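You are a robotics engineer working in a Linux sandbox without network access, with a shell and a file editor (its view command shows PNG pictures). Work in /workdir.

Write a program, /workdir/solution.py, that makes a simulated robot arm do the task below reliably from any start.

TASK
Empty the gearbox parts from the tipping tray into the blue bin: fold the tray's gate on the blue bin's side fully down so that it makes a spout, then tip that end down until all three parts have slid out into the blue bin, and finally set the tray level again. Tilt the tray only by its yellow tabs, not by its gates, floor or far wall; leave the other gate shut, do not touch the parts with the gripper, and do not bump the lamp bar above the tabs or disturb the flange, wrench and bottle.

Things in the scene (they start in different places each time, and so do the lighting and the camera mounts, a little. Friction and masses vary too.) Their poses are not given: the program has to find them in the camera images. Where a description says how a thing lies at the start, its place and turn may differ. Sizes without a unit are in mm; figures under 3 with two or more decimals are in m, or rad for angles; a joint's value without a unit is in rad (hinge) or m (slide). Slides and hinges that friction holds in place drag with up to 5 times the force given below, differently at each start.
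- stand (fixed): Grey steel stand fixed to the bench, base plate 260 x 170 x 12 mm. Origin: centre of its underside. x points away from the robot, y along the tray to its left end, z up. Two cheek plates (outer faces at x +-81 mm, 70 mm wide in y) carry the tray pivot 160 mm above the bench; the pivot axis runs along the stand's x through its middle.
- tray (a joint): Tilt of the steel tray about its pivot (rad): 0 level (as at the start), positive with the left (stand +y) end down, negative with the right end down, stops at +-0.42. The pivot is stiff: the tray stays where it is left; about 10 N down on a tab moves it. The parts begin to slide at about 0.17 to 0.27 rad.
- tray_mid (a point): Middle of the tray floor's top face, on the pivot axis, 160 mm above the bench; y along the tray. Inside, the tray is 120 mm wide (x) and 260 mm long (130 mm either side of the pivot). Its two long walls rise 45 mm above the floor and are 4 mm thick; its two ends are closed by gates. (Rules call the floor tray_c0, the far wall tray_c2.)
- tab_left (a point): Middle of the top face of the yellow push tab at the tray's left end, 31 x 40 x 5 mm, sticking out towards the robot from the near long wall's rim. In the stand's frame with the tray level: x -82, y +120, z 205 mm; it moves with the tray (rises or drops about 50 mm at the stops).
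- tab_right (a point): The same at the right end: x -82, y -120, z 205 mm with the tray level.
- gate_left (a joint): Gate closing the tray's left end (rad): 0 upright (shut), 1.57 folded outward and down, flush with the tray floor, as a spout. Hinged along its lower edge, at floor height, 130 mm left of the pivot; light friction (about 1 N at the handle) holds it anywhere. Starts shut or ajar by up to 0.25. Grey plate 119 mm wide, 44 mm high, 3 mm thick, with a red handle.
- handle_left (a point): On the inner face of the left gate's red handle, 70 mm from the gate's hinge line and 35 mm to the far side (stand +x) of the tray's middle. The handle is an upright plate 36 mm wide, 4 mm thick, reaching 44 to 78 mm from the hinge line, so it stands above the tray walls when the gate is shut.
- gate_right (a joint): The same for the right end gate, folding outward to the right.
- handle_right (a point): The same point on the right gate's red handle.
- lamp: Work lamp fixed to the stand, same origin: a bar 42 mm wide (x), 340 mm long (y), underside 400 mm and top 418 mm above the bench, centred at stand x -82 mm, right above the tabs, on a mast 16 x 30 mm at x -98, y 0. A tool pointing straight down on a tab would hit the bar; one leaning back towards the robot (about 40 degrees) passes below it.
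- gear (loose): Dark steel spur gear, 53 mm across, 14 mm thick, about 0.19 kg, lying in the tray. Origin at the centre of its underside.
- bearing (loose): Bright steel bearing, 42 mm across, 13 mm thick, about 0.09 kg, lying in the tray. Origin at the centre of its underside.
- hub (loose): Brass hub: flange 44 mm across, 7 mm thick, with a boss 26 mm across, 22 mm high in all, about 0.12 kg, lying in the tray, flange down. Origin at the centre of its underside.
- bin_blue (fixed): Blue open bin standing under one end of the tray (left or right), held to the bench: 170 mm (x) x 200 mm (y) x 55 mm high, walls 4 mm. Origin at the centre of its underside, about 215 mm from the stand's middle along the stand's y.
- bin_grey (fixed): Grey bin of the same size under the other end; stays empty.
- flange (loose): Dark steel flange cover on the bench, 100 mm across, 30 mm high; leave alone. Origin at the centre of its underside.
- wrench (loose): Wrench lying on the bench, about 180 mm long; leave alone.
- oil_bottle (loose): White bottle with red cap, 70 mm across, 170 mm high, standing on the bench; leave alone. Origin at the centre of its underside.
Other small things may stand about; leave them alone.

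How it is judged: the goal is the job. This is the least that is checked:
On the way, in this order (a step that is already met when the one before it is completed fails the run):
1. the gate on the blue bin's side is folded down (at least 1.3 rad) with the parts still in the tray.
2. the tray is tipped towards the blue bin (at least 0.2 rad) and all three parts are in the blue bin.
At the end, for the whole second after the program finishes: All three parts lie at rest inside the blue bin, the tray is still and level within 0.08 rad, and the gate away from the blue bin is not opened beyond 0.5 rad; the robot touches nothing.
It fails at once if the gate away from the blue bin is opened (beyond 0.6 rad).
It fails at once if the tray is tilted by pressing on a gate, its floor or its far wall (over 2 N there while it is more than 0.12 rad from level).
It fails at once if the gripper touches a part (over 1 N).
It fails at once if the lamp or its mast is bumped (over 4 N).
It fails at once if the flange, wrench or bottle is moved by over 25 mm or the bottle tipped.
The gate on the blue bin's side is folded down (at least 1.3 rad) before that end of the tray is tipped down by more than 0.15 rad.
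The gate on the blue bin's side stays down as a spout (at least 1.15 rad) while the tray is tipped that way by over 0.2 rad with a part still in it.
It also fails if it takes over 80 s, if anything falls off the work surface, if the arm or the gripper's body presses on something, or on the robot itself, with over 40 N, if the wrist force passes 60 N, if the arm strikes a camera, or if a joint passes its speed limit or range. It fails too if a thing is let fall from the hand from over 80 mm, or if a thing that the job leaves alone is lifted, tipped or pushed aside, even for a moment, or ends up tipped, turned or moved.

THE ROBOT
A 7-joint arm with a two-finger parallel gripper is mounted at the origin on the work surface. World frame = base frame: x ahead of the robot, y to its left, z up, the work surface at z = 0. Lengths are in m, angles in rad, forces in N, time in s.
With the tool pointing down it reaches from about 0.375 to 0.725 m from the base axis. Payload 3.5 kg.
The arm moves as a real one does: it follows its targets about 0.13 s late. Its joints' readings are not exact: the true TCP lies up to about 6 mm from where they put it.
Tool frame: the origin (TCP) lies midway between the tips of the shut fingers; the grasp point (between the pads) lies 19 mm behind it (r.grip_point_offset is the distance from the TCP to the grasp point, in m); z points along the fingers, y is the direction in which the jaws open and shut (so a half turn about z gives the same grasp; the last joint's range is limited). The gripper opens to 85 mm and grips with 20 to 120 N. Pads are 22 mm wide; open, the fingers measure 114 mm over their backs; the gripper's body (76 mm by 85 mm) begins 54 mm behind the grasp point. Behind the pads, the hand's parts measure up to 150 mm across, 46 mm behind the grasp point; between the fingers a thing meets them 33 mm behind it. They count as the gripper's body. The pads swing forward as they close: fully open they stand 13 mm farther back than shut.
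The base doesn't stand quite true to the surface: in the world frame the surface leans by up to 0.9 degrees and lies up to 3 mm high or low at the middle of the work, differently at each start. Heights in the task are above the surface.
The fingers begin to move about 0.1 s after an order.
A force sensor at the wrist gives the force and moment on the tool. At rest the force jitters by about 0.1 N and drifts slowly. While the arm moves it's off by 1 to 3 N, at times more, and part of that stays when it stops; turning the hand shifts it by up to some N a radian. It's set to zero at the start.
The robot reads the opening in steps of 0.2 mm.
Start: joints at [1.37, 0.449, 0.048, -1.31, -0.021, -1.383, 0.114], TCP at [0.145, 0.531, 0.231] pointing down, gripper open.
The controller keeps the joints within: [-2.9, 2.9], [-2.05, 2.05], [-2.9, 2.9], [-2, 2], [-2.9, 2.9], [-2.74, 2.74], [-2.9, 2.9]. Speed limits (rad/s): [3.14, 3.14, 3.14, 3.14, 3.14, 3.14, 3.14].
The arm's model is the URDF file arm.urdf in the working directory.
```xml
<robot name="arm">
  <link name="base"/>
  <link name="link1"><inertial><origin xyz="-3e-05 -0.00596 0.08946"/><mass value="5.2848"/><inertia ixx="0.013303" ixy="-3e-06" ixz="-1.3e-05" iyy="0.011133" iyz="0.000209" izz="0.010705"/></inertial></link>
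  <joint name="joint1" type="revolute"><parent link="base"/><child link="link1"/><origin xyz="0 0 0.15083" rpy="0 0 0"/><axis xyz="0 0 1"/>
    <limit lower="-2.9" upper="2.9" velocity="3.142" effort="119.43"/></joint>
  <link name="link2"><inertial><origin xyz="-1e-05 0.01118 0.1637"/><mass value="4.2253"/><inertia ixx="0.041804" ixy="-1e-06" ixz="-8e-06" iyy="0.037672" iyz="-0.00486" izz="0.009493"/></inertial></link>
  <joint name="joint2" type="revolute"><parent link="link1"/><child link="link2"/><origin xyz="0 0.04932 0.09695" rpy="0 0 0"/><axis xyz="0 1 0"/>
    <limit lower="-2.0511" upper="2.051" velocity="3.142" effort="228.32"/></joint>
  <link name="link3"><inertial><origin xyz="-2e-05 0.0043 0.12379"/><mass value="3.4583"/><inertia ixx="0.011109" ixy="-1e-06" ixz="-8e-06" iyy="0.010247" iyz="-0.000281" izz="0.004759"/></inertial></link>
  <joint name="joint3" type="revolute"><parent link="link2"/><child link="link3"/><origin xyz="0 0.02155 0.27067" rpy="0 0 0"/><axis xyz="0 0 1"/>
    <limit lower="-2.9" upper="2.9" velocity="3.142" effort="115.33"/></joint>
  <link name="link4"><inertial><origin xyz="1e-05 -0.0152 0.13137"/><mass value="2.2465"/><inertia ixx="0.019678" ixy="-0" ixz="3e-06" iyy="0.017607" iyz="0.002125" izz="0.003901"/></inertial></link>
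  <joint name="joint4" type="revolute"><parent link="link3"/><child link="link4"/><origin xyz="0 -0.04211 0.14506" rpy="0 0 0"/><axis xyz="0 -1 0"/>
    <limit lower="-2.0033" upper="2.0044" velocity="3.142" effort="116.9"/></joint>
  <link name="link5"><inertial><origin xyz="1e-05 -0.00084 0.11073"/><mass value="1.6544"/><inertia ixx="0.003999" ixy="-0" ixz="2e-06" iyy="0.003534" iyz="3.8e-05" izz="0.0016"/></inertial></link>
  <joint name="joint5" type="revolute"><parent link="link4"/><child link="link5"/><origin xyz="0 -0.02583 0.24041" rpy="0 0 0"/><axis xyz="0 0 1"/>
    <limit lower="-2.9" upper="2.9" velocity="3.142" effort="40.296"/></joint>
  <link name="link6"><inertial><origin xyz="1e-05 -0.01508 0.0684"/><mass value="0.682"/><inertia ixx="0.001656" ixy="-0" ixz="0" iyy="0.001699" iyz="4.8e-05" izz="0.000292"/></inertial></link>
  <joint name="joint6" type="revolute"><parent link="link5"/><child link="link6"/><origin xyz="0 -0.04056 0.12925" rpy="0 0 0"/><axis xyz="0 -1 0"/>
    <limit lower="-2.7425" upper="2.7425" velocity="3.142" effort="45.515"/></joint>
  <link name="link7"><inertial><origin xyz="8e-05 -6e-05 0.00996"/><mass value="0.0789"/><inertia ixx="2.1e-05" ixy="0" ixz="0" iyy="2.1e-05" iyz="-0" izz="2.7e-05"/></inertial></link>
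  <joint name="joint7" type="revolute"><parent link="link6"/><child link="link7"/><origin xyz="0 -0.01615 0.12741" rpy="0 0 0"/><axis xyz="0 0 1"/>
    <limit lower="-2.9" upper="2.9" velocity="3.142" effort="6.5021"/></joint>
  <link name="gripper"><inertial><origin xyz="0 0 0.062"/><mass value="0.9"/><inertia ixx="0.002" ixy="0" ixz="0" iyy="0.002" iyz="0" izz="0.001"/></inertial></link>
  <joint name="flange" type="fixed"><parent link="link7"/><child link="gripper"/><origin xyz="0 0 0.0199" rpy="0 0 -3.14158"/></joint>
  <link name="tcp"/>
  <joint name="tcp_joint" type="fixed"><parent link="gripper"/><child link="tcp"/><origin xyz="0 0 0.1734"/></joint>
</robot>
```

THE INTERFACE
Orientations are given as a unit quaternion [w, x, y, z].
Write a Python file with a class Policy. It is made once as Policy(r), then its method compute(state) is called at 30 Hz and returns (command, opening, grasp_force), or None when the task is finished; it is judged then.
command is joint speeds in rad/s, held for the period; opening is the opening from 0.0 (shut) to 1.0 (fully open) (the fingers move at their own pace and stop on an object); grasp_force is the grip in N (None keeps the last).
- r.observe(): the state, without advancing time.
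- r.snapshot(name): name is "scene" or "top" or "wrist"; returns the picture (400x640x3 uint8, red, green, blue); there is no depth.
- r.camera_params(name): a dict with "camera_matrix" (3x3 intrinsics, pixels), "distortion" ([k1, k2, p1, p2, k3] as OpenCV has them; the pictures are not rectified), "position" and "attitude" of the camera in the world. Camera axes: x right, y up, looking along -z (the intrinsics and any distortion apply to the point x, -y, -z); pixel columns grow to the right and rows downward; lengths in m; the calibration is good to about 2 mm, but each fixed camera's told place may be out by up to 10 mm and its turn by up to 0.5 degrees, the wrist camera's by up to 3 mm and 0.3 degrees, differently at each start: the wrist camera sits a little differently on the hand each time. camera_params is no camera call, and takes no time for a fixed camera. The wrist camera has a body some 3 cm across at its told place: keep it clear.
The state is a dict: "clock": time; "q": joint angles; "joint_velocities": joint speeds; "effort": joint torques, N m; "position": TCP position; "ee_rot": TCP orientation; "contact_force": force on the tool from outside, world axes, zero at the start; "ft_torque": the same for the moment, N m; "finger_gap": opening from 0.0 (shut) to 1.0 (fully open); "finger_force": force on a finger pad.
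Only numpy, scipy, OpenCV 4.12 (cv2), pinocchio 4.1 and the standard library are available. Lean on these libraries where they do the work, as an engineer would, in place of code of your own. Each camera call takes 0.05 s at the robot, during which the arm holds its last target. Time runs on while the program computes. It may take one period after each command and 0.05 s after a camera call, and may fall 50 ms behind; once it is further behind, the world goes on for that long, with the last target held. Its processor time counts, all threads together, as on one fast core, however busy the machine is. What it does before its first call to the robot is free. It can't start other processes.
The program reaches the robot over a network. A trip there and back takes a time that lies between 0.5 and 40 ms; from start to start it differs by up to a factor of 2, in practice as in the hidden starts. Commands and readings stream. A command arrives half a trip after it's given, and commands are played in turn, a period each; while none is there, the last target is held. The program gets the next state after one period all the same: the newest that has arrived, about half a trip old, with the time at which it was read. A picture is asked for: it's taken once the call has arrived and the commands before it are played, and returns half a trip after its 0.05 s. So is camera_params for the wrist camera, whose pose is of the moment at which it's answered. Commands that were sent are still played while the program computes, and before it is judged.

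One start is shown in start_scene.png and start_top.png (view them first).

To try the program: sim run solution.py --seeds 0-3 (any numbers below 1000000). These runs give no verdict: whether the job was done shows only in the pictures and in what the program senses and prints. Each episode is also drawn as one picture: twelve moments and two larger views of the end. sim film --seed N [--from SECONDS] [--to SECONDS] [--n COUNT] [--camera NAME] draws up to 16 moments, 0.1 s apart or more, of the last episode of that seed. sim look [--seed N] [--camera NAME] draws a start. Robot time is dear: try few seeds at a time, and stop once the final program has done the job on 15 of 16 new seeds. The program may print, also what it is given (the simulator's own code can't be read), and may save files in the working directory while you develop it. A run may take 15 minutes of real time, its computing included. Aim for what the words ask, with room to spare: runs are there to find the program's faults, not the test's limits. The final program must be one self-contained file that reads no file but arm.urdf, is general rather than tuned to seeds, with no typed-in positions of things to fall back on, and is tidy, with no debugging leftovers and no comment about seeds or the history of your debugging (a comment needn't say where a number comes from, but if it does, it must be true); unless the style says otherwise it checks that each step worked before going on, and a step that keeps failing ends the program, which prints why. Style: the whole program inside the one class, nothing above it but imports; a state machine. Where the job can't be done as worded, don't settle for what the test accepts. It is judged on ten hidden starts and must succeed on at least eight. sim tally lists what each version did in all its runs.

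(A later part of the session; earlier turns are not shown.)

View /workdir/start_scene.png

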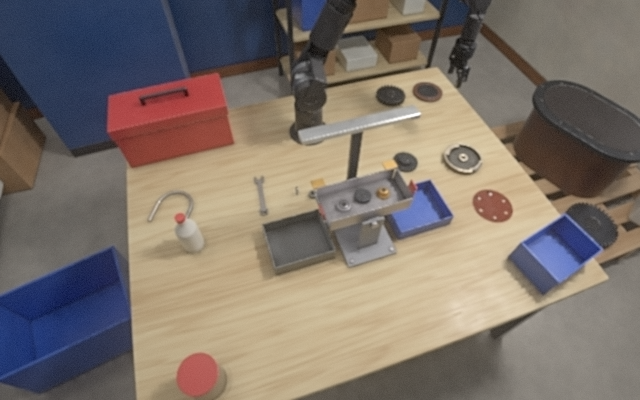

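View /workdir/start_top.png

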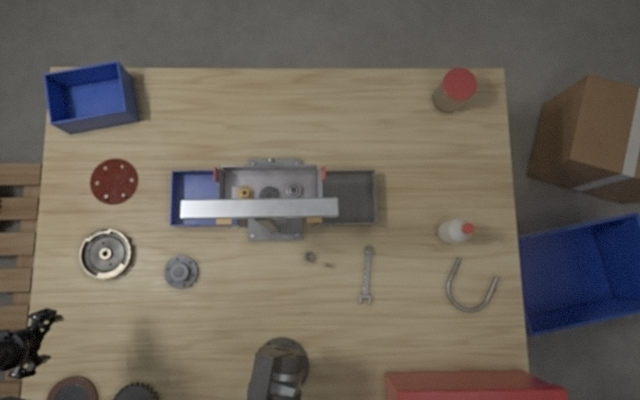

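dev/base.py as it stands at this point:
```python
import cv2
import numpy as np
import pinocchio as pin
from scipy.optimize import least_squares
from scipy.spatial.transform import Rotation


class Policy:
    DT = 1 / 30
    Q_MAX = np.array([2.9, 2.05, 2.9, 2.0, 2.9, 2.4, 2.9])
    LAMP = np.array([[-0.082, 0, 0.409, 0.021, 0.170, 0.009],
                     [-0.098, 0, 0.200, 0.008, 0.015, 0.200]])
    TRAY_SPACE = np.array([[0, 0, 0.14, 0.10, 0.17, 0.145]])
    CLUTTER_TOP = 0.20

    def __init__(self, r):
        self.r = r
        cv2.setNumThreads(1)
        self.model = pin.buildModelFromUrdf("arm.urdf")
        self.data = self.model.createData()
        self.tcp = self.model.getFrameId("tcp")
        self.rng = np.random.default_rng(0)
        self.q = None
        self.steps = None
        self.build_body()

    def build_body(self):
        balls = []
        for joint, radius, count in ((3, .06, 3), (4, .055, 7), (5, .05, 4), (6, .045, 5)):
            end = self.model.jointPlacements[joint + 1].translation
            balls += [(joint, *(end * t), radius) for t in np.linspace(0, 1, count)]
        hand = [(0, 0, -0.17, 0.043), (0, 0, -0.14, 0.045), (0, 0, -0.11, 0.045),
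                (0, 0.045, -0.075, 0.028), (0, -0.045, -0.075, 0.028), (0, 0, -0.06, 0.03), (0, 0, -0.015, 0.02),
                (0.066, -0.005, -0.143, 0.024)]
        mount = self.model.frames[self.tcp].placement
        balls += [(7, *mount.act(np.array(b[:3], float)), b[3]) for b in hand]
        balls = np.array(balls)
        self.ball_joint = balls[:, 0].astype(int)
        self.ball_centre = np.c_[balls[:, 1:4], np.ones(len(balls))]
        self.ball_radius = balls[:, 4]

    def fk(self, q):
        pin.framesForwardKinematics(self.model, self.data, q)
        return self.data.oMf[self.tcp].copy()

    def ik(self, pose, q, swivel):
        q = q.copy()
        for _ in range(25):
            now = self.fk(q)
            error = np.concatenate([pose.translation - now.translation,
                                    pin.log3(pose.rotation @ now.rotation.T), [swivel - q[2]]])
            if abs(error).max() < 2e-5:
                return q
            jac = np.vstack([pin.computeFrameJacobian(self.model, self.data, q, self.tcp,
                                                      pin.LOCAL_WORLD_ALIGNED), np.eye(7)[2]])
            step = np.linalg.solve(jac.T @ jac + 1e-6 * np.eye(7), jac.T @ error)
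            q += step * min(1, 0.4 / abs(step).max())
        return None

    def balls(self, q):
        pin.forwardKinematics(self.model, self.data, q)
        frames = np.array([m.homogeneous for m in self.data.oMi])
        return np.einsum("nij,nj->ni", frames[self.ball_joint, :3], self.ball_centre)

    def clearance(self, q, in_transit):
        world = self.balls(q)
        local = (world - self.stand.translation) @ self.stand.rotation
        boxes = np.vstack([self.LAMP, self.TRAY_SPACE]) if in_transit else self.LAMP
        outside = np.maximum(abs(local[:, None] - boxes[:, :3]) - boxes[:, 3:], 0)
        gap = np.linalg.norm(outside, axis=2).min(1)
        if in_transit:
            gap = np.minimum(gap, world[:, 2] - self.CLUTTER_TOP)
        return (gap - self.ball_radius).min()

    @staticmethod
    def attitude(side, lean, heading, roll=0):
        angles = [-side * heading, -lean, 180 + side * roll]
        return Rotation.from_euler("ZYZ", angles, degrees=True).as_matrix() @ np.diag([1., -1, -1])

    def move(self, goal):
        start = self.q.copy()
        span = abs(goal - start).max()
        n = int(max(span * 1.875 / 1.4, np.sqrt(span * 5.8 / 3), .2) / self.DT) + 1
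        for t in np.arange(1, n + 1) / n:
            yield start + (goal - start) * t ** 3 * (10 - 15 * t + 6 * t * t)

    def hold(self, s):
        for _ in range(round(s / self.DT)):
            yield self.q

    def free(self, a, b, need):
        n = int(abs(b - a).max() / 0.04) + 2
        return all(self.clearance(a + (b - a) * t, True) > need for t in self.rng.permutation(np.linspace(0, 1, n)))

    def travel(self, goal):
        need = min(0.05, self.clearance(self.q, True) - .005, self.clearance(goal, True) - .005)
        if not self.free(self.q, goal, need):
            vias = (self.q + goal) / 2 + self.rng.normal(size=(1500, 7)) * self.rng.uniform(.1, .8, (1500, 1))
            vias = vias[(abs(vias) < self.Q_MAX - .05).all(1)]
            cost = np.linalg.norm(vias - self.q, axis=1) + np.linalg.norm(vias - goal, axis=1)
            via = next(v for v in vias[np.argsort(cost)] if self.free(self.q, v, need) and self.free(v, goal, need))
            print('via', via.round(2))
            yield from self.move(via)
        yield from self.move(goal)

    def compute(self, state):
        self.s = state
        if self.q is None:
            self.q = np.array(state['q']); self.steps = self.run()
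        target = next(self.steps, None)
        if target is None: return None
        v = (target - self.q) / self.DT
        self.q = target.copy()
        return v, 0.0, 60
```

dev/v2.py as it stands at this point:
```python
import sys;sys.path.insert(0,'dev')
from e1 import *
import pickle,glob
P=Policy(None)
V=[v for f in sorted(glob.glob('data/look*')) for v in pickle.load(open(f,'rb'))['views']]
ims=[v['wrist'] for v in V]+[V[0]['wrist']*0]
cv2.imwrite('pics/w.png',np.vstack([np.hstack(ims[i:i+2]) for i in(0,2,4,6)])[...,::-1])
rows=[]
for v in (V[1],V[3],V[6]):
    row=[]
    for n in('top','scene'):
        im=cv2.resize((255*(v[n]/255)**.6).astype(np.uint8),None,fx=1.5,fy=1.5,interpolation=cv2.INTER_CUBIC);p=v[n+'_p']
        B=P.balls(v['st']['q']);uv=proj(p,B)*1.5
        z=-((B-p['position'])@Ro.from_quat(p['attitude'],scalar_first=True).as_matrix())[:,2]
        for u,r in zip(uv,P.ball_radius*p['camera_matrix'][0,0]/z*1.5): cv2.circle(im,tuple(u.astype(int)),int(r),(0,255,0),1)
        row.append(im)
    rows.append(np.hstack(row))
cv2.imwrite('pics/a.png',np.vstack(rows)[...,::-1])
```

```bash
cd /workdir; cat > solution.py <<'E'
import itertools

import cv2
import numpy as np
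import pinocchio as pin
from scipy.optimize import least_squares
from scipy.spatial.transform import Rotation


class Policy:
    """Empties the tipping tray into the blue bin, pushing with the shut fingers.

    A state machine: each state is a generator that yields one joint target per
    period and returns the name of the next state. A state raises RuntimeError
    to end the program. `side` is +1 for the tray's left end, -1 for its right.
    Units are m, rad, N and s; tool leans and headings are in degrees.
    """

    DT = 1 / 30
    ATTEMPTS = 3
    GRIP = 80.0

    # Arm and hand.
    Q_MAX = np.array([2.9, 2.05, 2.9, 2.0, 2.9, 2.4, 2.9])
    ELBOW_MIN_BEND = 0.25
    SWIVELS = (0.0, -0.4, 0.4, -0.8, 0.8)
    JOINT_SPEED, JOINT_ACCELERATION = 1.5, 3.5
    TIP_HALF = np.array([0.011, 0.010])
    FORCE_LIMIT = 54.0

    # The stand's frame; boxes are (centre, half size).
    PIVOT = np.array([0.0, 0.0, 0.160])
    LAMP = np.array([[-0.082, 0, 0.409, 0.021, 0.170, 0.009],
                     [-0.098, 0, 0.200, 0.008, 0.015, 0.200]])
    BIN_Y = 0.215
    CLUTTER_TOP = 0.19

    # The tray's frame, with its origin on the pivot.
    TRAY = np.array([[0, 0, 0.020, 0.064, 0.134, 0.025],
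                     [-0.082, 0.120, 0.0425, 0.0155, 0.020, 0.0025],
                     [-0.082, -0.120, 0.0425, 0.0155, 0.020, 0.0025]])
    HANDLE_SPACE = np.array([[0.035, 0, 0.040, 0.018, 0.155, 0.040]])
    HINGE_Y = 0.130
    TAB_SPOT = np.array([-0.085, 0.125, 0.045])
    HANDLE_X, HANDLE_SPOT = 0.035, 0.061

    GATE_DOWN, GATE_DOWN_ENOUGH = np.pi / 2, 1.50
    POUR_TILTS = (0.37, 0.39, 0.40)
    LEVEL_ENOUGH = 0.035

    def __init__(self, r):
        cv2.setNumThreads(1)
        self.robot = r
        self.model = pin.buildModelFromUrdf("arm.urdf")
        self.data = self.model.createData()
        self.tcp = self.model.getFrameId("tcp")
        self.rng = np.random.default_rng(0)
        self.build_body()
        self.states = {"locate": self.locate, "survey": self.survey,
                       "fold_gate": self.fold_gate, "check_gate": self.check_gate,
                       "tip": self.tip, "check_poured": self.check_poured,
                       "level": self.level, "check_level": self.check_level}
        self.visits = dict.fromkeys(self.states, 0)
        self.state, self.steps = None, None
        self.sensed = None       # newest robot state
        self.target = None       # joint target reached by the commands so far
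        self.blue = None         # the blue bin's side
        self.stand = None        # the stand's pose
        self.local_stand = {}    # the same, as the wrist camera sees it from each side
        self.lookouts = {}       # joints from which the wrist camera sees each end
        self.tilt = 0.0
        self.gate = 0.0          # angle of the gate on the blue side

    # ------------------------------------------------------------ state machine

    def compute(self, state):
        self.sensed = state
        try:
            if self.state is None:
                self.target = np.array(state["q"])
                self.enter("locate")
            while self.state != "done":
                try:
                    target = next(self.steps)
                except StopIteration as end:
                    self.enter(end.value)
                    continue
                speed = (target - self.target) / self.DT
                self.target = target
                return speed, 0.0, self.GRIP
        except RuntimeError as reason:
            print(f"Stopped in state '{self.state}': {reason}")
        return None

    def enter(self, name):
        if name != "done":
            self.visits[name] += 1
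            if self.visits[name] > self.ATTEMPTS:
                raise RuntimeError(f"'{name}' did not work in {self.ATTEMPTS} attempts")
            self.steps = self.states[name]()
        self.state = name

    def report(self, text):
        print(f"{self.sensed['clock']:5.1f} s  {text}")

    def locate(self):
        """Find the stand and the blue bin roughly, with the fixed cameras."""
        found = self.find_stand([self.picture("top"), self.picture("scene")])
        if found is None:
            self.report("no tray with a blue bin under it in the pictures")
            yield from self.hold(0.3)
            return "locate"
        self.stand, self.blue = found
        self.report(f"the blue bin is on the {'left' if self.blue > 0 else 'right'}")
        return "survey"

    def survey(self):
        """Measure the stand's pose with the wrist camera, from both ends."""
        views = {}
        for side in (-self.blue, self.blue):
            self.lookouts[side] = self.plan_lookout(side, self.visits["survey"] - 1)
            views[side] = yield from self.look(side)
        if not self.fit_stand(views):
            self.report("the tabs and handles were not all seen clearly")
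            return "survey"
        self.report(f"stand at {self.stand.translation.round(3)}, gate {self.gate:.2f}")
        return "fold_gate"

    def fold_gate(self):
        """Push the handle along its arc until the gate meets its stop."""
        start = max(self.gate, 0.0) - 0.40
        pose_at, swivel, entry = self.plan_gate_push(start)
        yield from self.approach(entry, pose_at(start), swivel)
        bias = self.force()
        angle, speed, drag = start, 0.0, []
        while angle < self.GATE_DOWN + 0.07:
            speed = min(speed + 0.05, np.clip(2.5 * (self.GATE_DOWN - 0.12 - angle), 0.10, 0.65))
            angle += speed * self.DT
            yield self.track(pose_at(angle), swivel)
            force = self.force() - bias
            if np.linalg.norm(force) > 20:
                self.report("the gate resists too much")
                break
            if angle > self.GATE_DOWN - 0.25:
                drag.append(force[2])
                if len(drag) > 10 and np.mean(drag[-2:]) > np.median(drag) + 2.0:
                    break
        yield from self.withdraw([(0, 0, 0.03), (0, 0.02 * self.blue, 0.10)], swivel)
        return "check_gate"

    def check_gate(self):
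        view = yield from self.look(self.blue)
        self.tilt = self.measure_tilt(view, self.blue)
        self.gate = self.measure_gate(view, self.blue)
        self.report(f"gate {self.gate:.2f}, tilt {self.tilt:.3f}")
        if abs(self.tilt) > 0.10:
            raise RuntimeError("the tray tilts instead of the gate folding")
        return "tip" if self.gate >= self.GATE_DOWN_ENOUGH else "fold_gate"

    def tip(self):
        yield from self.press_tab(self.blue, self.blue * self.POUR_TILTS[self.visits["tip"] - 1])
        return "check_poured"

    def check_poured(self):
        view = yield from self.look(self.blue)
        self.tilt = self.measure_tilt(view, self.blue)
        self.report(f"tilt {self.tilt:.3f} gate {self.measure_gate(view, self.blue):.2f}")
        return "level" if self.blue * self.tilt > 0.3 else "tip"

    def level(self):
        yield from self.press_tab(-int(np.sign(self.tilt)), 0.0)
        return "check_level"

    def check_level(self):
        side = 1 if self.fk(self.target).translation[1] > self.stand.translation[1] else -1
        view = yield from self.look(side)
        self.tilt = self.measure_tilt(view, side)
        self.report(f"tilt {self.tilt:.3f}")
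        return "done" if abs(self.tilt) < self.LEVEL_ENOUGH else "level"

    # ------------------------------------------------------------------ actions

    def look(self, side):
        yield from self.travel(self.lookouts[side])
        yield from self.hold(0.45)
        return self.picture("wrist")

    def press_tab(self, side, goal):
        """Press one tab along its arc until the tray's tilt is `goal`."""
        start = self.tilt - side * 0.12
        pose_at, swivel, entry = self.plan_tab_press(side, start, goal)
        yield from self.approach(entry, pose_at(start), swivel)
        bias, frame = self.force(), self.local_stand[side]
        angle, speed, touch_error, peak = start, 0.0, None, 0.0
        give = np.zeros(3)
        while True:
            force = frame.rotation.T @ (self.force() - bias)
            peak = max(peak, np.linalg.norm(force))
            arm = self.fingertip_from_pivot(frame)
            rest = self.TAB_SPOT * (1, side, 1)
            reached = np.arctan2(arm[1], arm[2]) - np.arctan2(rest[1], rest[2])
            along = side * np.array([0, -arm[2], arm[1]]) / np.hypot(arm[1], arm[2])
            if touch_error is None and force @ along > 4.0:
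                touch_error = np.clip(reached - self.tilt, -0.06, 0.06)
            if touch_error is None:
                wanted = 0.09
                if side * (reached - self.tilt) > 0.09:
                    self.report("did not feel the tab")
                    break
            else:
                left = side * (goal + touch_error - reached)
                wanted = np.clip(1.8 * left, 0.025, 0.15)
                if left < 0.004:
                    break
                # Yield across the arc, so that the whole force turns the tray.
                across = force - (force @ along) * along
                give = np.clip(give + 1.5e-4 * self.DT * across, -0.004, 0.004)
            if peak > self.FORCE_LIMIT or side * (angle - goal) > 0.15:
                self.report("the tray resists too much")
                break
            speed = min(speed + 0.01, wanted)
            angle += side * speed * self.DT
            pose = pose_at(angle)
            pose.translation += frame.rotation @ give
            yield self.track(pose, swivel)
        self.report(f"pressed the tab with up to {peak:.0f} N")
        if touch_error is not None:
            self.tilt = reached - touch_error
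        lift = pose_at(angle - side * 0.12).translation - pose_at(angle).translation
        lift = self.stand.rotation.T @ lift
        back = -self.stand.rotation.T @ pose_at(angle).rotation[:, 2]
        yield from self.withdraw([lift, lift + 0.08 * back + (0, 0, 0.02)], swivel)

    def force(self):
        return np.array(self.sensed["contact_force"])

    def fingertip_from_pivot(self, frame):
        """The fingertips' lower edge, by the joint readings, in the stand's axes."""
        edge = self.fk(np.array(self.sensed["q"])).act(np.array([self.TIP_HALF[0], 0, 0]))
        return frame.actInv(edge) - self.PIVOT

    # ------------------------------------------------------------------- motion

    def hold(self, seconds):
        for _ in range(round(seconds / self.DT)):
            yield self.target

    def ease(self, span, speed, acceleration):
        """Fractions of a minimum-jerk move over `span`, one per period."""
        seconds = max(1.875 * span / speed, np.sqrt(5.8 * span / acceleration), 0.2)
        t = np.linspace(0, 1, int(seconds / self.DT) + 2)[1:]
        return t ** 3 * (10 - 15 * t + 6 * t * t)

    def travel(self, goal):
        """Move in joint space, clear of the lamp, the tray and the bench's clutter."""
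        for stop in self.plan_route(self.target, goal):
            start = self.target
            for t in self.ease(abs(stop - start).max(), self.JOINT_SPEED, self.JOINT_ACCELERATION):
                yield start + t * (stop - start)

    def track(self, pose, swivel):
        q = self.ik(pose, self.target, swivel)
        if q is None or abs(q - self.target).max() > 2.5 * self.DT or (abs(q) > self.Q_MAX).any():
            raise RuntimeError("the arm cannot follow the tool's path")
        return q

    def slide(self, goal, swivel):
        """Move the tool in a straight line to a point, without turning it."""
        start = self.fk(self.target)
        shift = goal - start.translation
        for t in self.ease(np.linalg.norm(shift), 0.2, 0.8):
            yield self.track(pin.SE3(start.rotation, start.translation + t * shift), swivel)

    def approach(self, entry, pose, swivel):
        yield from self.travel(entry)
        yield from self.slide(pose.translation, swivel)
        yield from self.hold(0.35)

    def withdraw(self, shifts, swivel):
        """Leave a contact through points given from here, in the stand's axes."""
        here = self.fk(self.target).translation
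        for shift in shifts:
            yield from self.slide(here + self.stand.rotation @ np.array(shift), swivel)

    # ----------------------------------------------------------------- planning

    def plan_lookout(self, side, attempt):
        """Joints that show the wrist camera one end of the tray; each attempt differs."""
        camera = self.robot.camera_params("wrist")
        mount = self.fk(np.array(self.sensed["q"])).actInv(self.camera_pose(camera))
        aim = np.array([-0.02, side * 0.09, 0.20])
        lean = (32, 42, 25)[attempt]
        options = []
        for heading, distance in itertools.product((75, 60, 90, 45), (0.35, 0.39)):
            turn = self.attitude(self.tool_axis(side, lean, heading), np.array([0, 0, 1.0]))
            place = aim + turn @ (distance * mount.rotation[:, 2] - mount.translation)
            options.append([self.stand * pin.SE3(turn, place)])
        return self.best_option(options, side, [self.tilt], transit=True)[2]

    def plan_gate_push(self, start):
        """Choose between reaching over the lamp and leaning back beneath it."""
        side, frame = self.blue, self.local_stand[self.blue]
        up, outward = np.array([0, 0, 1.0]), np.array([0, side, 0.0])

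        def path(turn):
            def pose_at(angle):
                plate = self.gate_frame(side, max(angle, 0.0), self.tilt)
                normal = -side * plate.rotation[:, 1]
                height = abs(normal @ turn[:, :2]) @ self.TIP_HALF - min(angle, 0) * self.HANDLE_SPOT
                spot = plate.act(np.array([self.HANDLE_X, 0, self.HANDLE_SPOT]))
                return frame * pin.SE3(turn, spot + height * normal)
            return pose_at

        turns = [self.attitude(self.tool_axis(side, lean, heading), -outward)
                 for lean, heading in ((0, 90), (8, 90), (10, 135), (10, 180))]
        turns += [self.attitude(self.tool_axis(side, lean, heading), facing * up)
                  for heading in (10, 20, 30) for lean in (55, 62, 70) for facing in (1, -1)]
        paths, options = [path(turn) for turn in turns], []
        for pose_at, turn in zip(paths, turns):
            first, last = pose_at(start), pose_at(self.GATE_DOWN)
            lift = 0.06 * up if turn[2, 2] < -0.9 else 0.025 * up - 0.06 * turn[:, 2]
            options.append([self.shifted(first, lift), first, pose_at(0.5), pose_at(1.1), last,
                            self.shifted(last, 0.02 * outward + 0.10 * up)])
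        index, swivel, entry = self.best_option(options, side, [self.tilt] * 6)
        return paths[index], swivel, entry

    def plan_tab_press(self, side, start, goal):
        """Choose how the tool leans, back and outward, to pass beneath the lamp."""
        frame = self.local_stand[side]

        def path(axis):
            def pose_at(angle):
                tray = self.tray_frame(angle)
                turn = self.attitude(axis, tray.rotation[:, 2])
                spot = tray.act(self.TAB_SPOT * (1, side, 1))
                return frame * pin.SE3(turn, spot - self.TIP_HALF[0] * turn[:, 0])
            return pose_at

        leans = (45, 50) if side * goal > 0 else (50, 56, 62)
        axes = [self.tool_axis(side, lean, heading)
                for lean in leans for heading in (45, 30, 60, 15, 75, 90)]
        paths, options = [path(axis) for axis in axes], []
        for pose_at, axis in zip(paths, axes):
            first, last = pose_at(start), pose_at(goal + side * 0.04)
            options.append([self.shifted(first, -0.08 * axis), first, last,
                            self.shifted(last, -0.08 * axis + (0, 0, 0.035))])
        index, swivel, entry = self.best_option(options, side, [self.tilt, self.tilt, goal, goal])
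        return paths[index], swivel, entry

    def best_option(self, options, side, tilts, transit=False):
        """Of several lists of tool poses, take the first with ample room, or the roomiest.

        Returns its index, the elbow swivel and the joints at its first pose.
        """
        best, best_room = None, 0.25
        for (index, poses), swivel in itertools.product(enumerate(options), self.SWIVELS):
            roll = -1.2 * side if poses[0].rotation[2, 0] < 0.3 else 1.2 * side
            q = np.array([0.5 * side, 0.3, 0, -1.5, 0, -1.4, roll])
            joints, room = [], 1.0
            for pose, tilt in zip(poses, tilts):
                q = self.ik(pose, q, swivel)
                room = 0 if q is None else min(room, self.joint_room(q) / 0.2,
                                               self.clearance(q, tilt, transit) / 0.04)
                if room <= best_room:
                    break
                joints.append(q)
            else:
                best, best_room = (index, swivel, joints[0]), room + 0.02
                if room >= 1:
                    break
        if best is None:
            raise RuntimeError("no arm posture reaches there with enough room")
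        self.room = best_room, best[0], best[1]
        return best

    def plan_route(self, start, goal):
        """Stops of a joint-space route: straight if that is clear, else by one detour."""
        ends = [(q, self.clearance(q, self.tilt, True)) for q in (start, goal)]

        def clear(a, b):
            for t in self.rng.permutation(np.linspace(0, 1, int(abs(b - a).max() / 0.03) + 2)):
                q = a + t * (b - a)
                need = min(0.05, *(gap - 0.004 + 0.05 * abs(q - end).max() for end, gap in ends))
                if self.clearance(q, self.tilt, True) < need:
                    return False
            return True

        if clear(start, goal):
            return [goal]
        spread = self.rng.uniform(0.1, 0.8, (2000, 1))
        vias = (start + goal) / 2 + spread * self.rng.normal(size=(2000, 7))
        length = np.linalg.norm(vias - start, axis=1) + np.linalg.norm(vias - goal, axis=1)
        for via in vias[np.argsort(length)]:
            if (self.joint_room(via) > 0.05 and self.clearance(via, self.tilt, True) > 0.05
                    and clear(start, via) and clear(via, goal)):
                return [via, goal]
        raise RuntimeError("no clear route for the arm")

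    # ----------------------------------------------------------------- geometry

    def build_body(self):
        """Cover the arm beyond its shoulder with balls; the fingers' come last."""
        balls = []
        for joint, radius, count in ((3, 0.060, 3), (4, 0.052, 7), (5, 0.048, 4), (6, 0.045, 5)):
            end = self.model.jointPlacements[joint + 1].translation
            balls += [(joint, *(t * end), radius) for t in np.linspace(0, 1, count)]
        motors = [(4, 0, 0.06, 0, 0.065), (4, 0, 0.11, 0, 0.060), (4, 0, 0.11, 0.06, 0.040),
                  (6, 0, 0.04, 0, 0.048), (6, 0, 0.075, 0, 0.048)]
        camera = [(0.066, -0.005, -0.143, 0.020)]
        hand = [(0, 0, -0.170, 0.043), (0, 0, -0.140, 0.043), (0, 0, -0.110, 0.043),
                (0, 0.045, -0.080, 0.025), (0, -0.045, -0.080, 0.025)]
        fingers = [(0, 0, -0.055, 0.030), (0, 0, -0.015, 0.020)]
        mount = self.model.frames[self.tcp].placement
        balls += motors + [(7, *mount.act(np.array(ball[:3], float)), ball[3])
                           for ball in camera + hand + fingers]
        balls = np.array(balls)
        self.ball_joint = balls[:, 0].astype(int)
        self.ball_centre = np.c_[balls[:, 1:4], np.ones(len(balls))]
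        self.ball_radius = balls[:, 4]
        self.not_fingers = slice(0, -len(fingers))

    def fk(self, q):
        pin.framesForwardKinematics(self.model, self.data, q)
        return self.data.oMf[self.tcp].copy()

    def ik(self, pose, q, swivel):
        """Joints for a tool pose with the third joint at `swivel`, or None."""
        for _ in range(20):
            now = self.fk(q)
            error = np.concatenate([pose.translation - now.translation,
                                    pin.log3(pose.rotation @ now.rotation.T), [swivel - q[2]]])
            if abs(error).max() < 2e-5:
                return q
            tool = pin.computeFrameJacobian(self.model, self.data, q, self.tcp, pin.LOCAL_WORLD_ALIGNED)
            jacobian = np.vstack([tool, [0, 0, 1, 0, 0, 0, 0]])
            step = np.linalg.solve(jacobian.T @ jacobian + 1e-6 * np.eye(7), jacobian.T @ error)
            q = q + step * min(1, 0.5 / abs(step).max())
        return None

    def joint_room(self, q):
        return min((self.Q_MAX - abs(q)).min(), -q[3] - self.ELBOW_MIN_BEND)

    def clearance(self, q, tilt, transit):
        """Smallest gap around the arm. At work, the fingers may touch the tray."""
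        pin.forwardKinematics(self.model, self.data, q)
        frames = np.array([frame.homogeneous for frame in self.data.oMi])
        centres = np.einsum("nij,nj->ni", frames[self.ball_joint, :3], self.ball_centre)

        def gaps(frame, boxes):
            local = (centres - frame.translation) @ frame.rotation
            outside = np.maximum(abs(local[:, None] - boxes[:, :3]) - boxes[:, 3:], 0)
            return np.sqrt((outside ** 2).sum(2).min(1)) - self.ball_radius

        tray = self.stand * self.tray_frame(tilt)
        lamp = gaps(self.stand, self.LAMP).min()
        if not transit:
            return min(lamp, gaps(tray, self.TRAY)[self.not_fingers].min())
        return min(lamp, gaps(tray, np.vstack([self.TRAY, self.HANDLE_SPACE])).min(),
                   (centres[:, 2] - self.ball_radius).min() - self.CLUTTER_TOP)

    def tray_frame(self, tilt):
        return pin.SE3(pin.rpy.rpyToMatrix(-tilt, 0, 0), self.PIVOT)

    def gate_frame(self, side, angle, tilt):
        """On the hinge line, with z up the gate's plate, in the stand's frame."""
        hinge = pin.SE3(pin.rpy.rpyToMatrix(-side * angle, 0, 0), np.array([0, side * self.HINGE_Y, 0]))
        return self.tray_frame(tilt) * hinge

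    def shifted(self, pose, shift):
        return pin.SE3(pose.rotation, pose.translation + self.stand.rotation @ shift)

    @staticmethod
    def tool_axis(side, lean, heading):
        """Direction of a tool that leans towards the robot (heading 0) or outward (90)."""
        lean, heading = np.radians([lean, heading])
        return np.array([np.sin(lean) * np.cos(heading), -side * np.sin(lean) * np.sin(heading),
                         -np.cos(lean)])

    @staticmethod
    def attitude(axis, normal):
        """Tool axes with the camera's side towards a surface and the jaws' line along it."""
        y = np.cross(normal, axis)
        y /= np.linalg.norm(y)
        return np.column_stack([np.cross(y, axis), y, axis])

    @staticmethod
    def level_pose(x, y, z, yaw):
        return pin.SE3(pin.rpy.rpyToMatrix(0, 0, yaw), np.array([x, y, z]))

    def corners(self, feature, side, tilt, gate):
        """The corners of a tab or a handle, in the stand's frame."""
        if feature == "tab":
            frame, box = self.tray_frame(tilt), self.TRAY[1 if side > 0 else 2]
        else:
            frame = self.gate_frame(side, gate, tilt)
            box = np.array([self.HANDLE_X, side * 0.002, 0.061, 0.018, 0.002, 0.017])
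        points = box[:3] + box[3:] * np.array(list(itertools.product((-1, 1), repeat=3)))
        return points @ frame.rotation.T + frame.translation

    # ------------------------------------------------------------------- vision

    def picture(self, name):
        return self.make_view(self.robot.snapshot(name), self.robot.camera_params(name))

    def make_view(self, image, camera):
        """A picture with its camera and its colour maps, which ignore brightness."""
        red, green, blue = cv2.split(np.log(cv2.GaussianBlur(image.astype(np.float32), (0, 0), 0.7) + 8))
        return {"image": image, "camera": camera, "pose": self.camera_pose(camera),
                "tab": np.minimum(red, green) - blue, "handle": red - green, "bin": blue - red}

    @staticmethod
    def camera_pose(camera):
        turn = Rotation.from_quat(np.roll(camera["attitude"], -1)).as_matrix()
        return pin.SE3(turn, np.array(camera["position"], float))

    @staticmethod
    def project(view, points, frame):
        """Pixels of points that are given in `frame`."""
        seen = view["pose"].actInv(frame)
        local = (points @ seen.rotation.T + seen.translation) * (1, -1, -1)
        plane = local[..., :2] / local[..., 2:]
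        k1, k2, _, _, k3 = view["camera"]["distortion"]
        r2 = np.minimum((plane ** 2).sum(-1, keepdims=True), 2.0)
        matrix = np.array(view["camera"]["camera_matrix"])
        return plane * (1 + r2 * (k1 + r2 * (k2 + r2 * k3))) * matrix.diagonal()[:2] + matrix[:2, 2]

    def rectify(self, view, image, xs, ys, z, frame):
        """Resample an image on a grid in a plane of `frame`: rows are x, columns y."""
        grid = np.stack(np.meshgrid(xs, ys, [z], indexing="ij"), -1)[:, :, 0]
        return cv2.remap(image, self.project(view, grid, frame).astype(np.float32), None, cv2.INTER_LINEAR)

    def find_stand(self, views):
        """Search the bench for two yellow tabs, two red handles and a blue bin at one end."""
        cell = 0.005
        xs, ys = np.arange(0.15, 0.95, cell), np.arange(-0.6, 0.6, cell)
        maps = {"tab": 0, "handle": 0, "bin": 0}
        for view, (name, z) in itertools.product(views, (("tab", 0.205), ("handle", 0.225), ("bin", 0.03))):
            colour = view[name]
            if name == "bin":
                plan = self.rectify(view, np.clip((colour - 0.05) / 0.2, 0, 1), xs, ys, z, pin.SE3.Identity())
                plan = cv2.blur(plan, (28, 28))
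            else:
                colour = np.maximum(colour, np.median(colour[100:300, 160:480]))
                spots = cv2.morphologyEx(colour, cv2.MORPH_TOPHAT, np.ones((17, 17)))
                plan = self.rectify(view, np.clip(spots / 0.2, 0, 1), xs, ys, z, pin.SE3.Identity())
                plan = cv2.GaussianBlur(cv2.dilate(plan, np.ones((3, 3))), (0, 0), 2)
            maps[name] = maps[name] + plan / len(views)

        places = {"tab": self.TRAY[1, :2], "handle": (self.HANDLE_X, self.HINGE_Y + 0.008),
                  "bin": (0, self.BIN_Y + 0.02)}
        best = (0, None, None)
        for yaw in np.arange(-0.7, 0.7, 0.02):
            turn = pin.rpy.rpyToMatrix(0, 0, yaw)[:2, :2]
            cues = []
            for name, side in itertools.product(maps, (1, -1)):
                row, column = turn @ np.multiply(places[name], (1, side)) / cell
                cues.append(cv2.warpAffine(maps[name], np.array([[1, 0, -column], [0, 1, -row]]),
                                           (len(ys), len(xs))))
            score = sum(cues[:4]) + abs(cues[4] - cues[5])
            i, j = np.unravel_index(score.argmax(), score.shape)
            if score[i, j] > best[0]:
                best = (score[i, j], self.level_pose(xs[i], ys[j], 0, yaw), cues[4][i, j] - cues[5][i, j])
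        score, pose, blue_left = best
        self.dbg = score, blue_left
        if score < 2.0 or abs(blue_left) < 0.15:
            return None
        return pose, int(np.sign(blue_left))

    def match(self, view, feature, pixels, reach):
        """Slide a feature's outline over its colour map; returns (correlation, shift)."""
        low, high = (0.25, 0.50) if feature == "tab" else (0.20, 0.60)
        border, pad = 6, 200
        if feature + "_map" not in view:
            colour = view[feature] - (np.maximum(view["handle"] - 0.2, 0) * 2 if feature == "tab" else 0)
            view[feature + "_map"] = np.pad(np.clip(colour, low, high) - low, pad)
        origin = np.floor(pixels.min(0)).astype(int) - border
        width, height = np.ceil(pixels.max(0)).astype(int) + border + 1 - origin
        x, y = origin + pad - reach
        window = view[feature + "_map"][max(y, 0):y + height + 2 * reach, max(x, 0):x + width + 2 * reach]
        if window.shape != (height + 2 * reach, width + 2 * reach) or window.max() < 0.05:
            return 0.0, np.zeros(2)
        outline = np.zeros((height, width), np.uint8)
        cv2.fillConvexPoly(outline, cv2.convexHull(np.round((pixels - origin) * 16).astype(np.int32)),
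                           255, cv2.LINE_8, 4)
        outline = cv2.GaussianBlur(outline.astype(np.float32) / 255, (0, 0), 1)
        outline -= outline.mean()
        _, _, _, (column, row) = cv2.minMaxLoc(cv2.matchTemplate(window, outline, cv2.TM_CCORR))
        patch = window[row:row + height, column:column + width]
        quality = (patch * outline).mean() / (outline.std() * max(patch.std(), 0.03))
        return quality, np.array([column, row]) - reach

    def fit_stand(self, views):
        """Fit the stand's pose and the gates' angles to the tabs and handles seen.

        Each view also gets a small shift of its own, for the arm's errors on that side.
        """
        yaw = pin.rpy.matrixToRpy(self.stand.rotation)[2]
        prior = np.r_[self.stand.translation, yaw, 0.12, 0.12, np.zeros(6)]
        spread = np.r_[0.015, 0.015, 0.004, 0.03, 0.15, 0.15, [0.003] * 6]
        items = list(itertools.product((1, -1), ("tab", "handle")))

        def unpack(x, side):
            shift, gate = (x[6:9], x[4]) if side > 0 else (x[9:], x[5])
            return self.level_pose(*(x[:3] + shift), x[3]), gate

        def pixels(x, side, feature):
            frame, gate = unpack(x, side)
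            return self.project(views[side], self.corners(feature, side, 0.0, gate), frame)

        def residuals(x, seen):
            centres = np.array([pixels(x, *item).mean(0) for item in items])
            return np.r_[(centres - seen).ravel(), (x - prior) / spread]

        x = prior
        for reach in (36, 8, 4):
            found = [self.match(views[side], feature, pixels(x, side, feature), reach) for side, feature in items]
            seen = np.array([pixels(x, *item).mean(0) + shift for item, (_, shift) in zip(items, found)])
            fit = least_squares(residuals, x, x_scale=spread, args=(seen,), max_nfev=5)
            x = fit.x
        self.dbg = x, np.array([q for q, _ in found]), fit.fun[:8], fit.cost
        if min(quality for quality, _ in found) < 0.6 or fit.cost > 20:
            return False
        self.stand = self.level_pose(*x[:4])
        self.local_stand = {side: unpack(x, side)[0] for side in views}
        self.gate = unpack(x, self.blue)[1]
        return True

    def best_angle(self, view, feature, side, angles, corners_at):
        """The angle at which a feature's outline fits the picture best."""
        frame = self.local_stand[side]

        def pixels(angle):
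            return self.project(view, corners_at(angle), frame)

        quality, shift, angle = max(((*self.match(view, feature, pixels(a), 6), a) for a in angles),
                                    key=lambda found: found[0])
        if quality < 0.6:
            raise RuntimeError(f"the wrist camera cannot see the {feature}")
        for _ in range(2):
            quality, shift = self.match(view, feature, pixels(angle), 8)
            motion = (pixels(angle + 0.01) - pixels(angle)).mean(0) / 0.01
            angle += shift @ motion / (motion @ motion)
        self.dbg = quality, shift
        return angle

    def measure_tilt(self, view, side):
        return self.best_angle(view, "tab", side, np.arange(-0.44, 0.45, 0.04),
                               lambda tilt: self.corners("tab", side, tilt, 0))

    def measure_gate(self, view, side):
        return self.best_angle(view, "handle", side, np.arange(0, 1.61, 0.08),
                               lambda gate: self.corners("handle", side, self.tilt, gate))
E
cat > dev/t1.py <<'E'
import sys;sys.path.insert(0,'.')
from solution import *
import pickle,glob,time
np.set_printoptions(precision=3,suppress=True,linewidth=200)
P=Policy(None)
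for f in sorted(glob.glob('data/cap*')):
    d=pickle.load(open(f,'rb'));t=time.time();r=P.find_stand([P.make_view(d[n],d[n+'_p']) for n in('top','scene')]);print(r[0].translation,r[1],P.dbg,time.time()-t)
for f in sorted(glob.glob('data/look*')):
    d=pickle.load(open(f,'rb'));V=d['views'];nl=len(V)-2
    for a in V[:nl]:
      for b in V[nl:]:
        P.stand,P.blue=P.find_stand([P.make_view(d[n],d[n+'_p']) for n in('top','scene')])
        vs={1:P.make_view(a['wrist'],a['wrist_p']),-1:P.make_view(b['wrist'],b['wrist_p'])}
        t=time.time();print(P.fit_stand(vs),*P.dbg,time.time()-t)
        print([(round(P.measure_tilt(vs[s],s),3),round(P.measure_gate(vs[s],s),3)) for s in(1,-1)])
E
cat > dev/t2.py <<'E'
import sys;sys.path.insert(0,'.')
from solution import *
import pickle,glob,time
np.set_printoptions(precision=2,suppress=True,linewidth=200)
d=pickle.load(open(sorted(glob.glob('data/cap*'))[0],'rb'))
class R:
    def camera_params(s,n): return d['wrist_p']
rng=np.random.default_rng(1)
for k in range(int(sys.argv[1])):
    P=Policy(R());P.sensed=d['st'];P.target=d['st']['q'].copy()
    x,y,w,b=rng.uniform(.49,.67),rng.uniform(-.13,.13),rng.uniform(-.27,.27),int(rng.choice([-1,1]))
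    P.stand=P.level_pose(x,y,0,w);P.blue=b;P.local_stand={1:P.stand,-1:P.stand};out=[];n=0;t=time.time()
    def run(g):
        global n
        for q in g: P.target=q;n+=1
    try:
        for s in(-b,b):
            P.lookouts[s]=P.plan_lookout(s,0);out.append(P.room);run(P.travel(P.lookouts[s]))
        f,sw,e=P.plan_gate_push(-.4);out.append(P.room);run(P.approach(e,f(-.4),sw))
        run(P.track(f(a),sw) for a in np.arange(-.4,1.64,.02));run(P.withdraw([(0, 0, 0.03), (0, 0.02 * b, 0.10)],sw));run(P.travel(P.lookouts[b]))
        for s,g in((b,b*.37),(-b,0)):
            st=P.tilt-s*.12;f,sw,e=P.plan_tab_press(s,st,g);out.append(P.room);run(P.approach(e,f(st),sw))
            run(P.track(f(a),sw) for a in np.linspace(st,g,130));P.tilt=g
            lift=P.stand.rotation.T@(f(g-s*.12).translation-f(g).translation);back=-P.stand.rotation.T@f(g).rotation[:,2]
            run(P.withdraw([lift,lift+.08*back+(0,0,.02)],sw));run(P.travel(P.lookouts[s]))
    except RuntimeError as e: out.append(str(e))
    print(np.array([x,y,w]),b,[o if isinstance(o,str) else (round(float(o[0]),2),o[1],o[2]) for o in out],'%.0fs +%.1f'%(n/30,time.time()-t))
E
python3 dev/t1.py; python3 dev/t2.py 50
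```

```text
[ 0.525 -0.02   0.   ] -1 (np.float32(3.9567106), np.float32(-0.9533848)) 0.2557871341705322
[ 0.525 -0.045  0.   ] -1 (np.float32(4.185873), np.float32(-0.93192095)) 0.16935181617736816
[0.57  0.125 0.   ] -1 (np.float32(3.6388755), np.float32(-0.9934865)) 0.16884613037109375
[0.51  0.005 0.   ] -1 (np.float32(3.2544103), np.float32(-0.97661585)) 0.16835594177246094
[ 0.51  -0.065  0.   ] -1 (np.float32(3.56345), np.float32(-0.90210176)) 0.17495369911193848
[0.59  0.025 0.   ] 1 (np.float32(3.5864782), np.float32(0.42823112)) 0.16256332397460938
[ 0.645 -0.04   0.   ] 1 (np.float32(3.6218197), np.float32(0.630621)) 0.15949201583862305
[0.605 0.09  0.   ] -1 (np.float32(3.9900866), np.float32(-0.97509766)) 0.16254878044128418
True [ 0.518 -0.002  0.003 -0.22   0.226  0.251 -0.001 -0.004  0.002  0.001  0.004  0.   ] [0.926 0.945 0.915 0.944] [-0.228 -0.76   0.443  0.45   0.396 -0.767 -0.607  0.581] 4.596321137269392 0.13756465911865234
[(np.float64(-0.003), np.float64(0.236)), (np.float64(0.004), np.float64(0.252))]
True [ 0.517 -0.004  0.004 -0.227  0.237  0.209 -0.    -0.004  0.     0.     0.003  0.002] [0.929 0.946 0.878 0.952] [-0.398 -0.716  0.54   0.538  0.251 -0.544 -0.346  0.327] 3.4950833809598723 0.10182952880859375
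[(np.float64(-0.005), np.float64(0.244)), (np.float64(0.007), np.float64(0.222))]
True [ 0.517 -0.001  0.004 -0.213  0.238  0.256 -0.001 -0.004  0.003  0.001  0.004 -0.001] [0.912 0.944 0.914 0.961] [-0.044 -0.486 -0.002  0.058  0.514 -0.777 -0.696  0.658] 4.646633569040888 0.0979468822479248
[(np.float64(-0.007), np.float64(0.24)), (np.float64(0.005), np.float64(0.257))]
True [ 0.516 -0.003  0.005 -0.218  0.251  0.224 -0.    -0.003  0.002  0.     0.003  0.001] [0.918 0.957 0.879 0.958] [-0.068 -0.367  0.006  0.064  0.293 -0.474 -0.355  0.342] 2.976861904038835 0.09715700149536133
[(np.float64(-0.006), np.float64(0.245)), (np.float64(0.001), np.float64(0.233))]
True [ 0.581  0.113 -0.001  0.205  0.101  0.1    0.    -0.004 -0.001  0.     0.004  0.   ] [0.931 0.937 0.924 0.962] [-0.498 -0.77   0.757  0.662  0.377 -0.678 -0.505  0.503] 4.138845926938611 0.10364127159118652
[(np.float64(-0.002), np.float64(0.108)), (np.float64(0.005), np.float64(0.099))]
True [ 0.581  0.114 -0.     0.202  0.097  0.092  0.    -0.004 -0.001 -0.     0.004  0.001] [0.931 0.937 0.915 0.987] [-0.637 -0.881  0.903  0.801  0.46  -0.658 -0.507  0.472] 4.772573741062684 0.09768128395080566
[(np.float64(-0.004), np.float64(0.107)), (np.float64(0.002), np.float64(0.092))]
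[ 0.58  0.12 -0.19] 1 [(1.02, 1, 0.0), (0.71, 7, 0.0), (0.48, 18, 0.0), (1.02, 0, 0.0), (0.83, 16, 0.0), 'no clear route for the arm'] 25s +5.3
[ 0.55 -0.02  0.18] 1 [(0.98, 3, 0.0), (1.01, 0, 0.0), (1.0, 0, 0.0), (1.02, 10, -0.8), (1.02, 7, -0.4), 'no clear route for the arm'] 25s +3.7
[ 0.56  0.01 -0.26] 1 [(1.02, 1, 0.0), (1.02, 3, 0.0), (0.69, 0, 0.0), (1.02, 0, 0.0), (0.9, 14, -0.8), 'no clear route for the arm'] 25s +4.4
[ 0.59 -0.04  0.16] 1 [(0.98, 3, 0.0), (1.01, 0, 0.0), (1.0, 0, 0.0), (1.02, 10, -0.8), (1.02, 3, -0.4), 'no clear route for the arm'] 26s +4.8
[ 0.54 -0.01 -0.2 ] -1 [(1.01, 0, 0.0), (1.02, 1, 0.0), (1.0, 0, 0.0), (1.02, 8, -0.4), (0.99, 14, 0.0), 'no clear route for the arm'] 23s +2.2
[ 0.53 -0.06  0.14] -1 [(1.01, 0, 0.0), (0.98, 3, 0.0), 'no clear route for the arm'] 2s +1.6
[ 0.54 -0.    0.26] 1 [(0.98, 3, 0.0), (1.01, 0, 0.0), (1.0, 0, 0.0), (1.02, 11, -0.4), (1.02, 3, -0.8), 'no clear route for the arm'] 25s +4.0
[ 0.62  0.01 -0.12] 1 [(1.02, 1, 0.0), (1.02, 3, 0.0), (0.48, 18, 0.0), (1.02, 0, 0.0), (1.02, 12, -0.8), 'no clear route for the arm'] 28s +4.0
[0.52 0.12 0.01] -1 [(1.01, 0, 0.0), (1.02, 1, 0.0), (1.0, 0, 0.0), (1.0, 8, -0.8), (1.02, 12, -0.8)] 35s +2.1
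[0.6  0.07 0.06] -1 [(1.01, 0, 0.0), (1.02, 1, 0.0), 'no clear route for the arm'] 2s +0.7
[ 0.66 -0.12  0.02] 1 [(0.7, 7, 0.0), (1.01, 0, 0.0), 'no clear route for the arm'] 3s +4.1
[0.5  0.04 0.19] -1 [(1.01, 0, 0.0), (1.02, 1, 0.0), (1.0, 0, 0.0), (1.02, 0, 0.0), (0.83, 16, -0.8)] 35s +1.0
[ 0.6  -0.06  0.18] 1 [(0.98, 3, 0.8), (1.01, 0, 0.0), (1.0, 0, 0.0), (1.02, 10, -0.8), (1.02, 3, 0.0), 'no clear route for the arm'] 25s +4.3
[ 0.58  0.07 -0.19] 1 [(1.02, 1, 0.0), (1.02, 3, 0.4), (0.52, 0, 0.4), (1.02, 0, 0.0), (0.97, 14, -0.8), 'no clear route for the arm'] 27s +4.4
[0.64 0.05 0.16] 1 [(0.98, 3, 0.0), (1.01, 0, 0.0), 'no clear route for the arm'] 3s +3.5
[ 0.63 -0.08 -0.23] -1 [(1.02, 3, 0.0), (1.02, 1, 0.0), 'no clear route for the arm'] 2s +0.9
[0.64 0.09 0.2 ] -1 [(1.01, 0, 0.0), (0.98, 3, 0.0), 'no clear route for the arm'] 2s +0.8
[ 0.54 -0.13  0.08] -1 [(1.01, 0, 0.0), (0.98, 3, 0.0), (0.78, 0, 0.0), (1.02, 0, 0.0), (0.84, 17, -0.4), 'no clear route for the arm'] 25s +2.6
[ 0.62  0.09 -0.12] -1 [(0.71, 7, 0.0), (1.02, 1, 0.0), (1.01, 1, 0.4), (1.02, 0, -0.8), (1.02, 7, -0.4), 'no clear route for the arm'] 26s +3.6
[0.61 0.08 0.25] -1 [(1.01, 0, 0.0), (0.98, 3, 0.0), (0.56, 0, 0.4), (1.02, 0, 0.0), (0.98, 14, -0.8), 'no clear route for the arm'] 27s +2.8
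[ 0.52 -0.    0.21] 1 [(1.02, 1, 0.4), (1.01, 0, 0.0), (1.0, 0, 0.0), (1.02, 11, -0.4), (1.02, 7, -0.4), 'no clear route for the arm'] 24s +3.1
[ 0.6  -0.12  0.09] -1 [(1.01, 0, 0.0), (0.7, 7, 0.0), 'no clear route for the arm'] 2s +1.4
[0.66 0.08 0.21] -1 [(1.01, 0, 0.0), (0.98, 3, 0.0), 'no clear route for the arm'] 2s +0.8
[ 0.53  0.07 -0.16] 1 [(1.02, 1, 0.0), (1.01, 0, 0.4), (0.8, 0, 0.0), (1.02, 0, 0.0), (0.83, 16, 0.0), 'no clear route for the arm'] 27s +3.5
[ 0.64 -0.11  0.18] -1 [(1.01, 0, 0.0), (0.7, 7, 0.0), 'no clear route for the arm'] 2s +1.5
[ 0.56 -0.05  0.1 ] -1 [(1.01, 0, 0.0), (0.98, 3, 0.0), 'no clear route for the arm'] 2s +1.3
[ 0.52 -0.03 -0.27] 1 [(1.02, 1, 0.0), (1.01, 0, 0.0), 'no clear route for the arm'] 3s +2.6
[ 0.57 -0.1   0.07] -1 [(1.01, 0, 0.0), (0.98, 3, 0.0), 'no clear route for the arm'] 2s +1.3
[0.56 0.06 0.08] -1 [(1.01, 0, 0.0), (1.02, 1, 0.0), (1.01, 1, 0.0), (1.02, 0, -0.4), (0.99, 14, -0.4), 'no clear route for the arm'] 23s +1.9
[0.65 0.03 0.17] -1 [(1.01, 0, 0.0), (0.98, 3, 0.0), 'no clear route for the arm'] 2s +0.9
[ 0.55  0.01 -0.16] 1 [(1.02, 1, 0.0), (1.01, 0, 0.0), 'no clear route for the arm'] 3s +3.2
[ 0.53 -0.06 -0.23] 1 [(1.02, 1, 0.0), (1.01, 0, 0.0), (1.0, 0, -0.4), (1.02, 0, -0.8), (0.99, 14, -0.4), 'no clear route for the arm'] 25s +3.4
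[0.54 0.07 0.11] 1 [(1.02, 1, 0.0), (1.01, 0, 0.0), (1.0, 0, 0.0), (1.02, 8, -0.4), (1.02, 12, -0.8), 'no clear route for the arm'] 24s +2.9
[ 0.56 -0.02  0.09] -1 [(1.01, 0, 0.0), (1.02, 1, 0.4), 'no clear route for the arm'] 2s +1.3
[0.57 0.02 0.18] 1 [(1.02, 1, 0.8), (1.01, 0, 0.0), (1.0, 0, 0.0), (1.02, 10, -0.4), (1.02, 7, -0.4), 'no clear route for the arm'] 26s +3.6
[ 0.56 -0.01 -0.07] 1 [(1.02, 1, 0.0), (1.01, 0, 0.0), (1.0, 0, -0.4), (1.02, 8, -0.4), (1.02, 12, -0.8), 'no clear route for the arm'] 24s +3.7
[ 0.51 -0.08 -0.12] -1 [(1.01, 0, 0.0), (1.02, 1, 0.0), (1.02, 2, 0.0), (1.02, 0, -0.4), (0.83, 16, 0.0)] 33s +1.4
[0.55 0.02 0.25] -1 [(1.01, 0, 0.0), (0.98, 3, 0.0), 'no clear route for the arm'] 2s +1.4
[0.63 0.08 0.14] 1 [(0.98, 3, 0.0), (1.01, 0, 0.0), 'no clear route for the arm'] 3s +2.8
[0.66 0.05 0.  ] 1 [(1.02, 1, 0.4), (1.02, 3, 0.0), 'no clear route for the arm'] 3s +3.0
[ 0.5  -0.   -0.16] -1 [(1.01, 0, 0.0), (1.02, 1, 0.0), (1.02, 2, 0.0), (1.02, 8, -0.8), (0.99, 14, -0.4)] 32s +1.1
[ 0.58  0.07 -0.11] -1 [(1.02, 3, 0.0), (1.02, 1, 0.0), 'no clear route for the arm'] 2s +1.0
[ 0.63  0.01 -0.19] -1 [(1.02, 3, 0.4), (1.02, 1, 0.0), (1.01, 1, 0.8), (1.02, 0, -0.4), (1.02, 7, -0.8), 'no clear route for the arm'] 25s +3.0
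[ 0.56 -0.05  0.19] 1 [(0.98, 3, 0.0), (1.01, 0, 0.0), 'no clear route for the arm'] 3s +2.4
[ 0.51  0.06 -0.17] 1 [(1.02, 1, 0.0), (1.01, 0, 0.0), 'no clear route for the arm'] 3s +3.1
[ 0.53  0.09 -0.06] -1 [(1.01, 0, 0.0), (1.02, 1, 0.0), (1.0, 0, 0.0), (1.02, 8, -0.8), (1.02, 12, -0.8)] 36s +2.3
[0.67 0.03 0.1 ] 1 [(0.98, 3, 0.0), (1.01, 0, 0.0), 'no clear route for the arm'] 3s +3.1
[ 0.55 -0.03  0.24] 1 [(0.98, 3, 0.0), (1.01, 0, 0.0), 'no clear route for the arm'] 3s +2.7
[0.53 0.13 0.14] 1 [(1.02, 1, 0.0), (1.01, 0, 0.0), (1.0, 0, -0.4), (1.02, 0, -0.8), (0.99, 14, 0.0), 'no clear route for the arm'] 24s +2.3
[ 0.61 -0.03 -0.06] -1 [(1.01, 0, 0.0), (1.02, 1, 0.0), (0.77, 0, 0.0), (1.02, 0, 0.0), (0.99, 14, 0.0)] 38s +2.1
```

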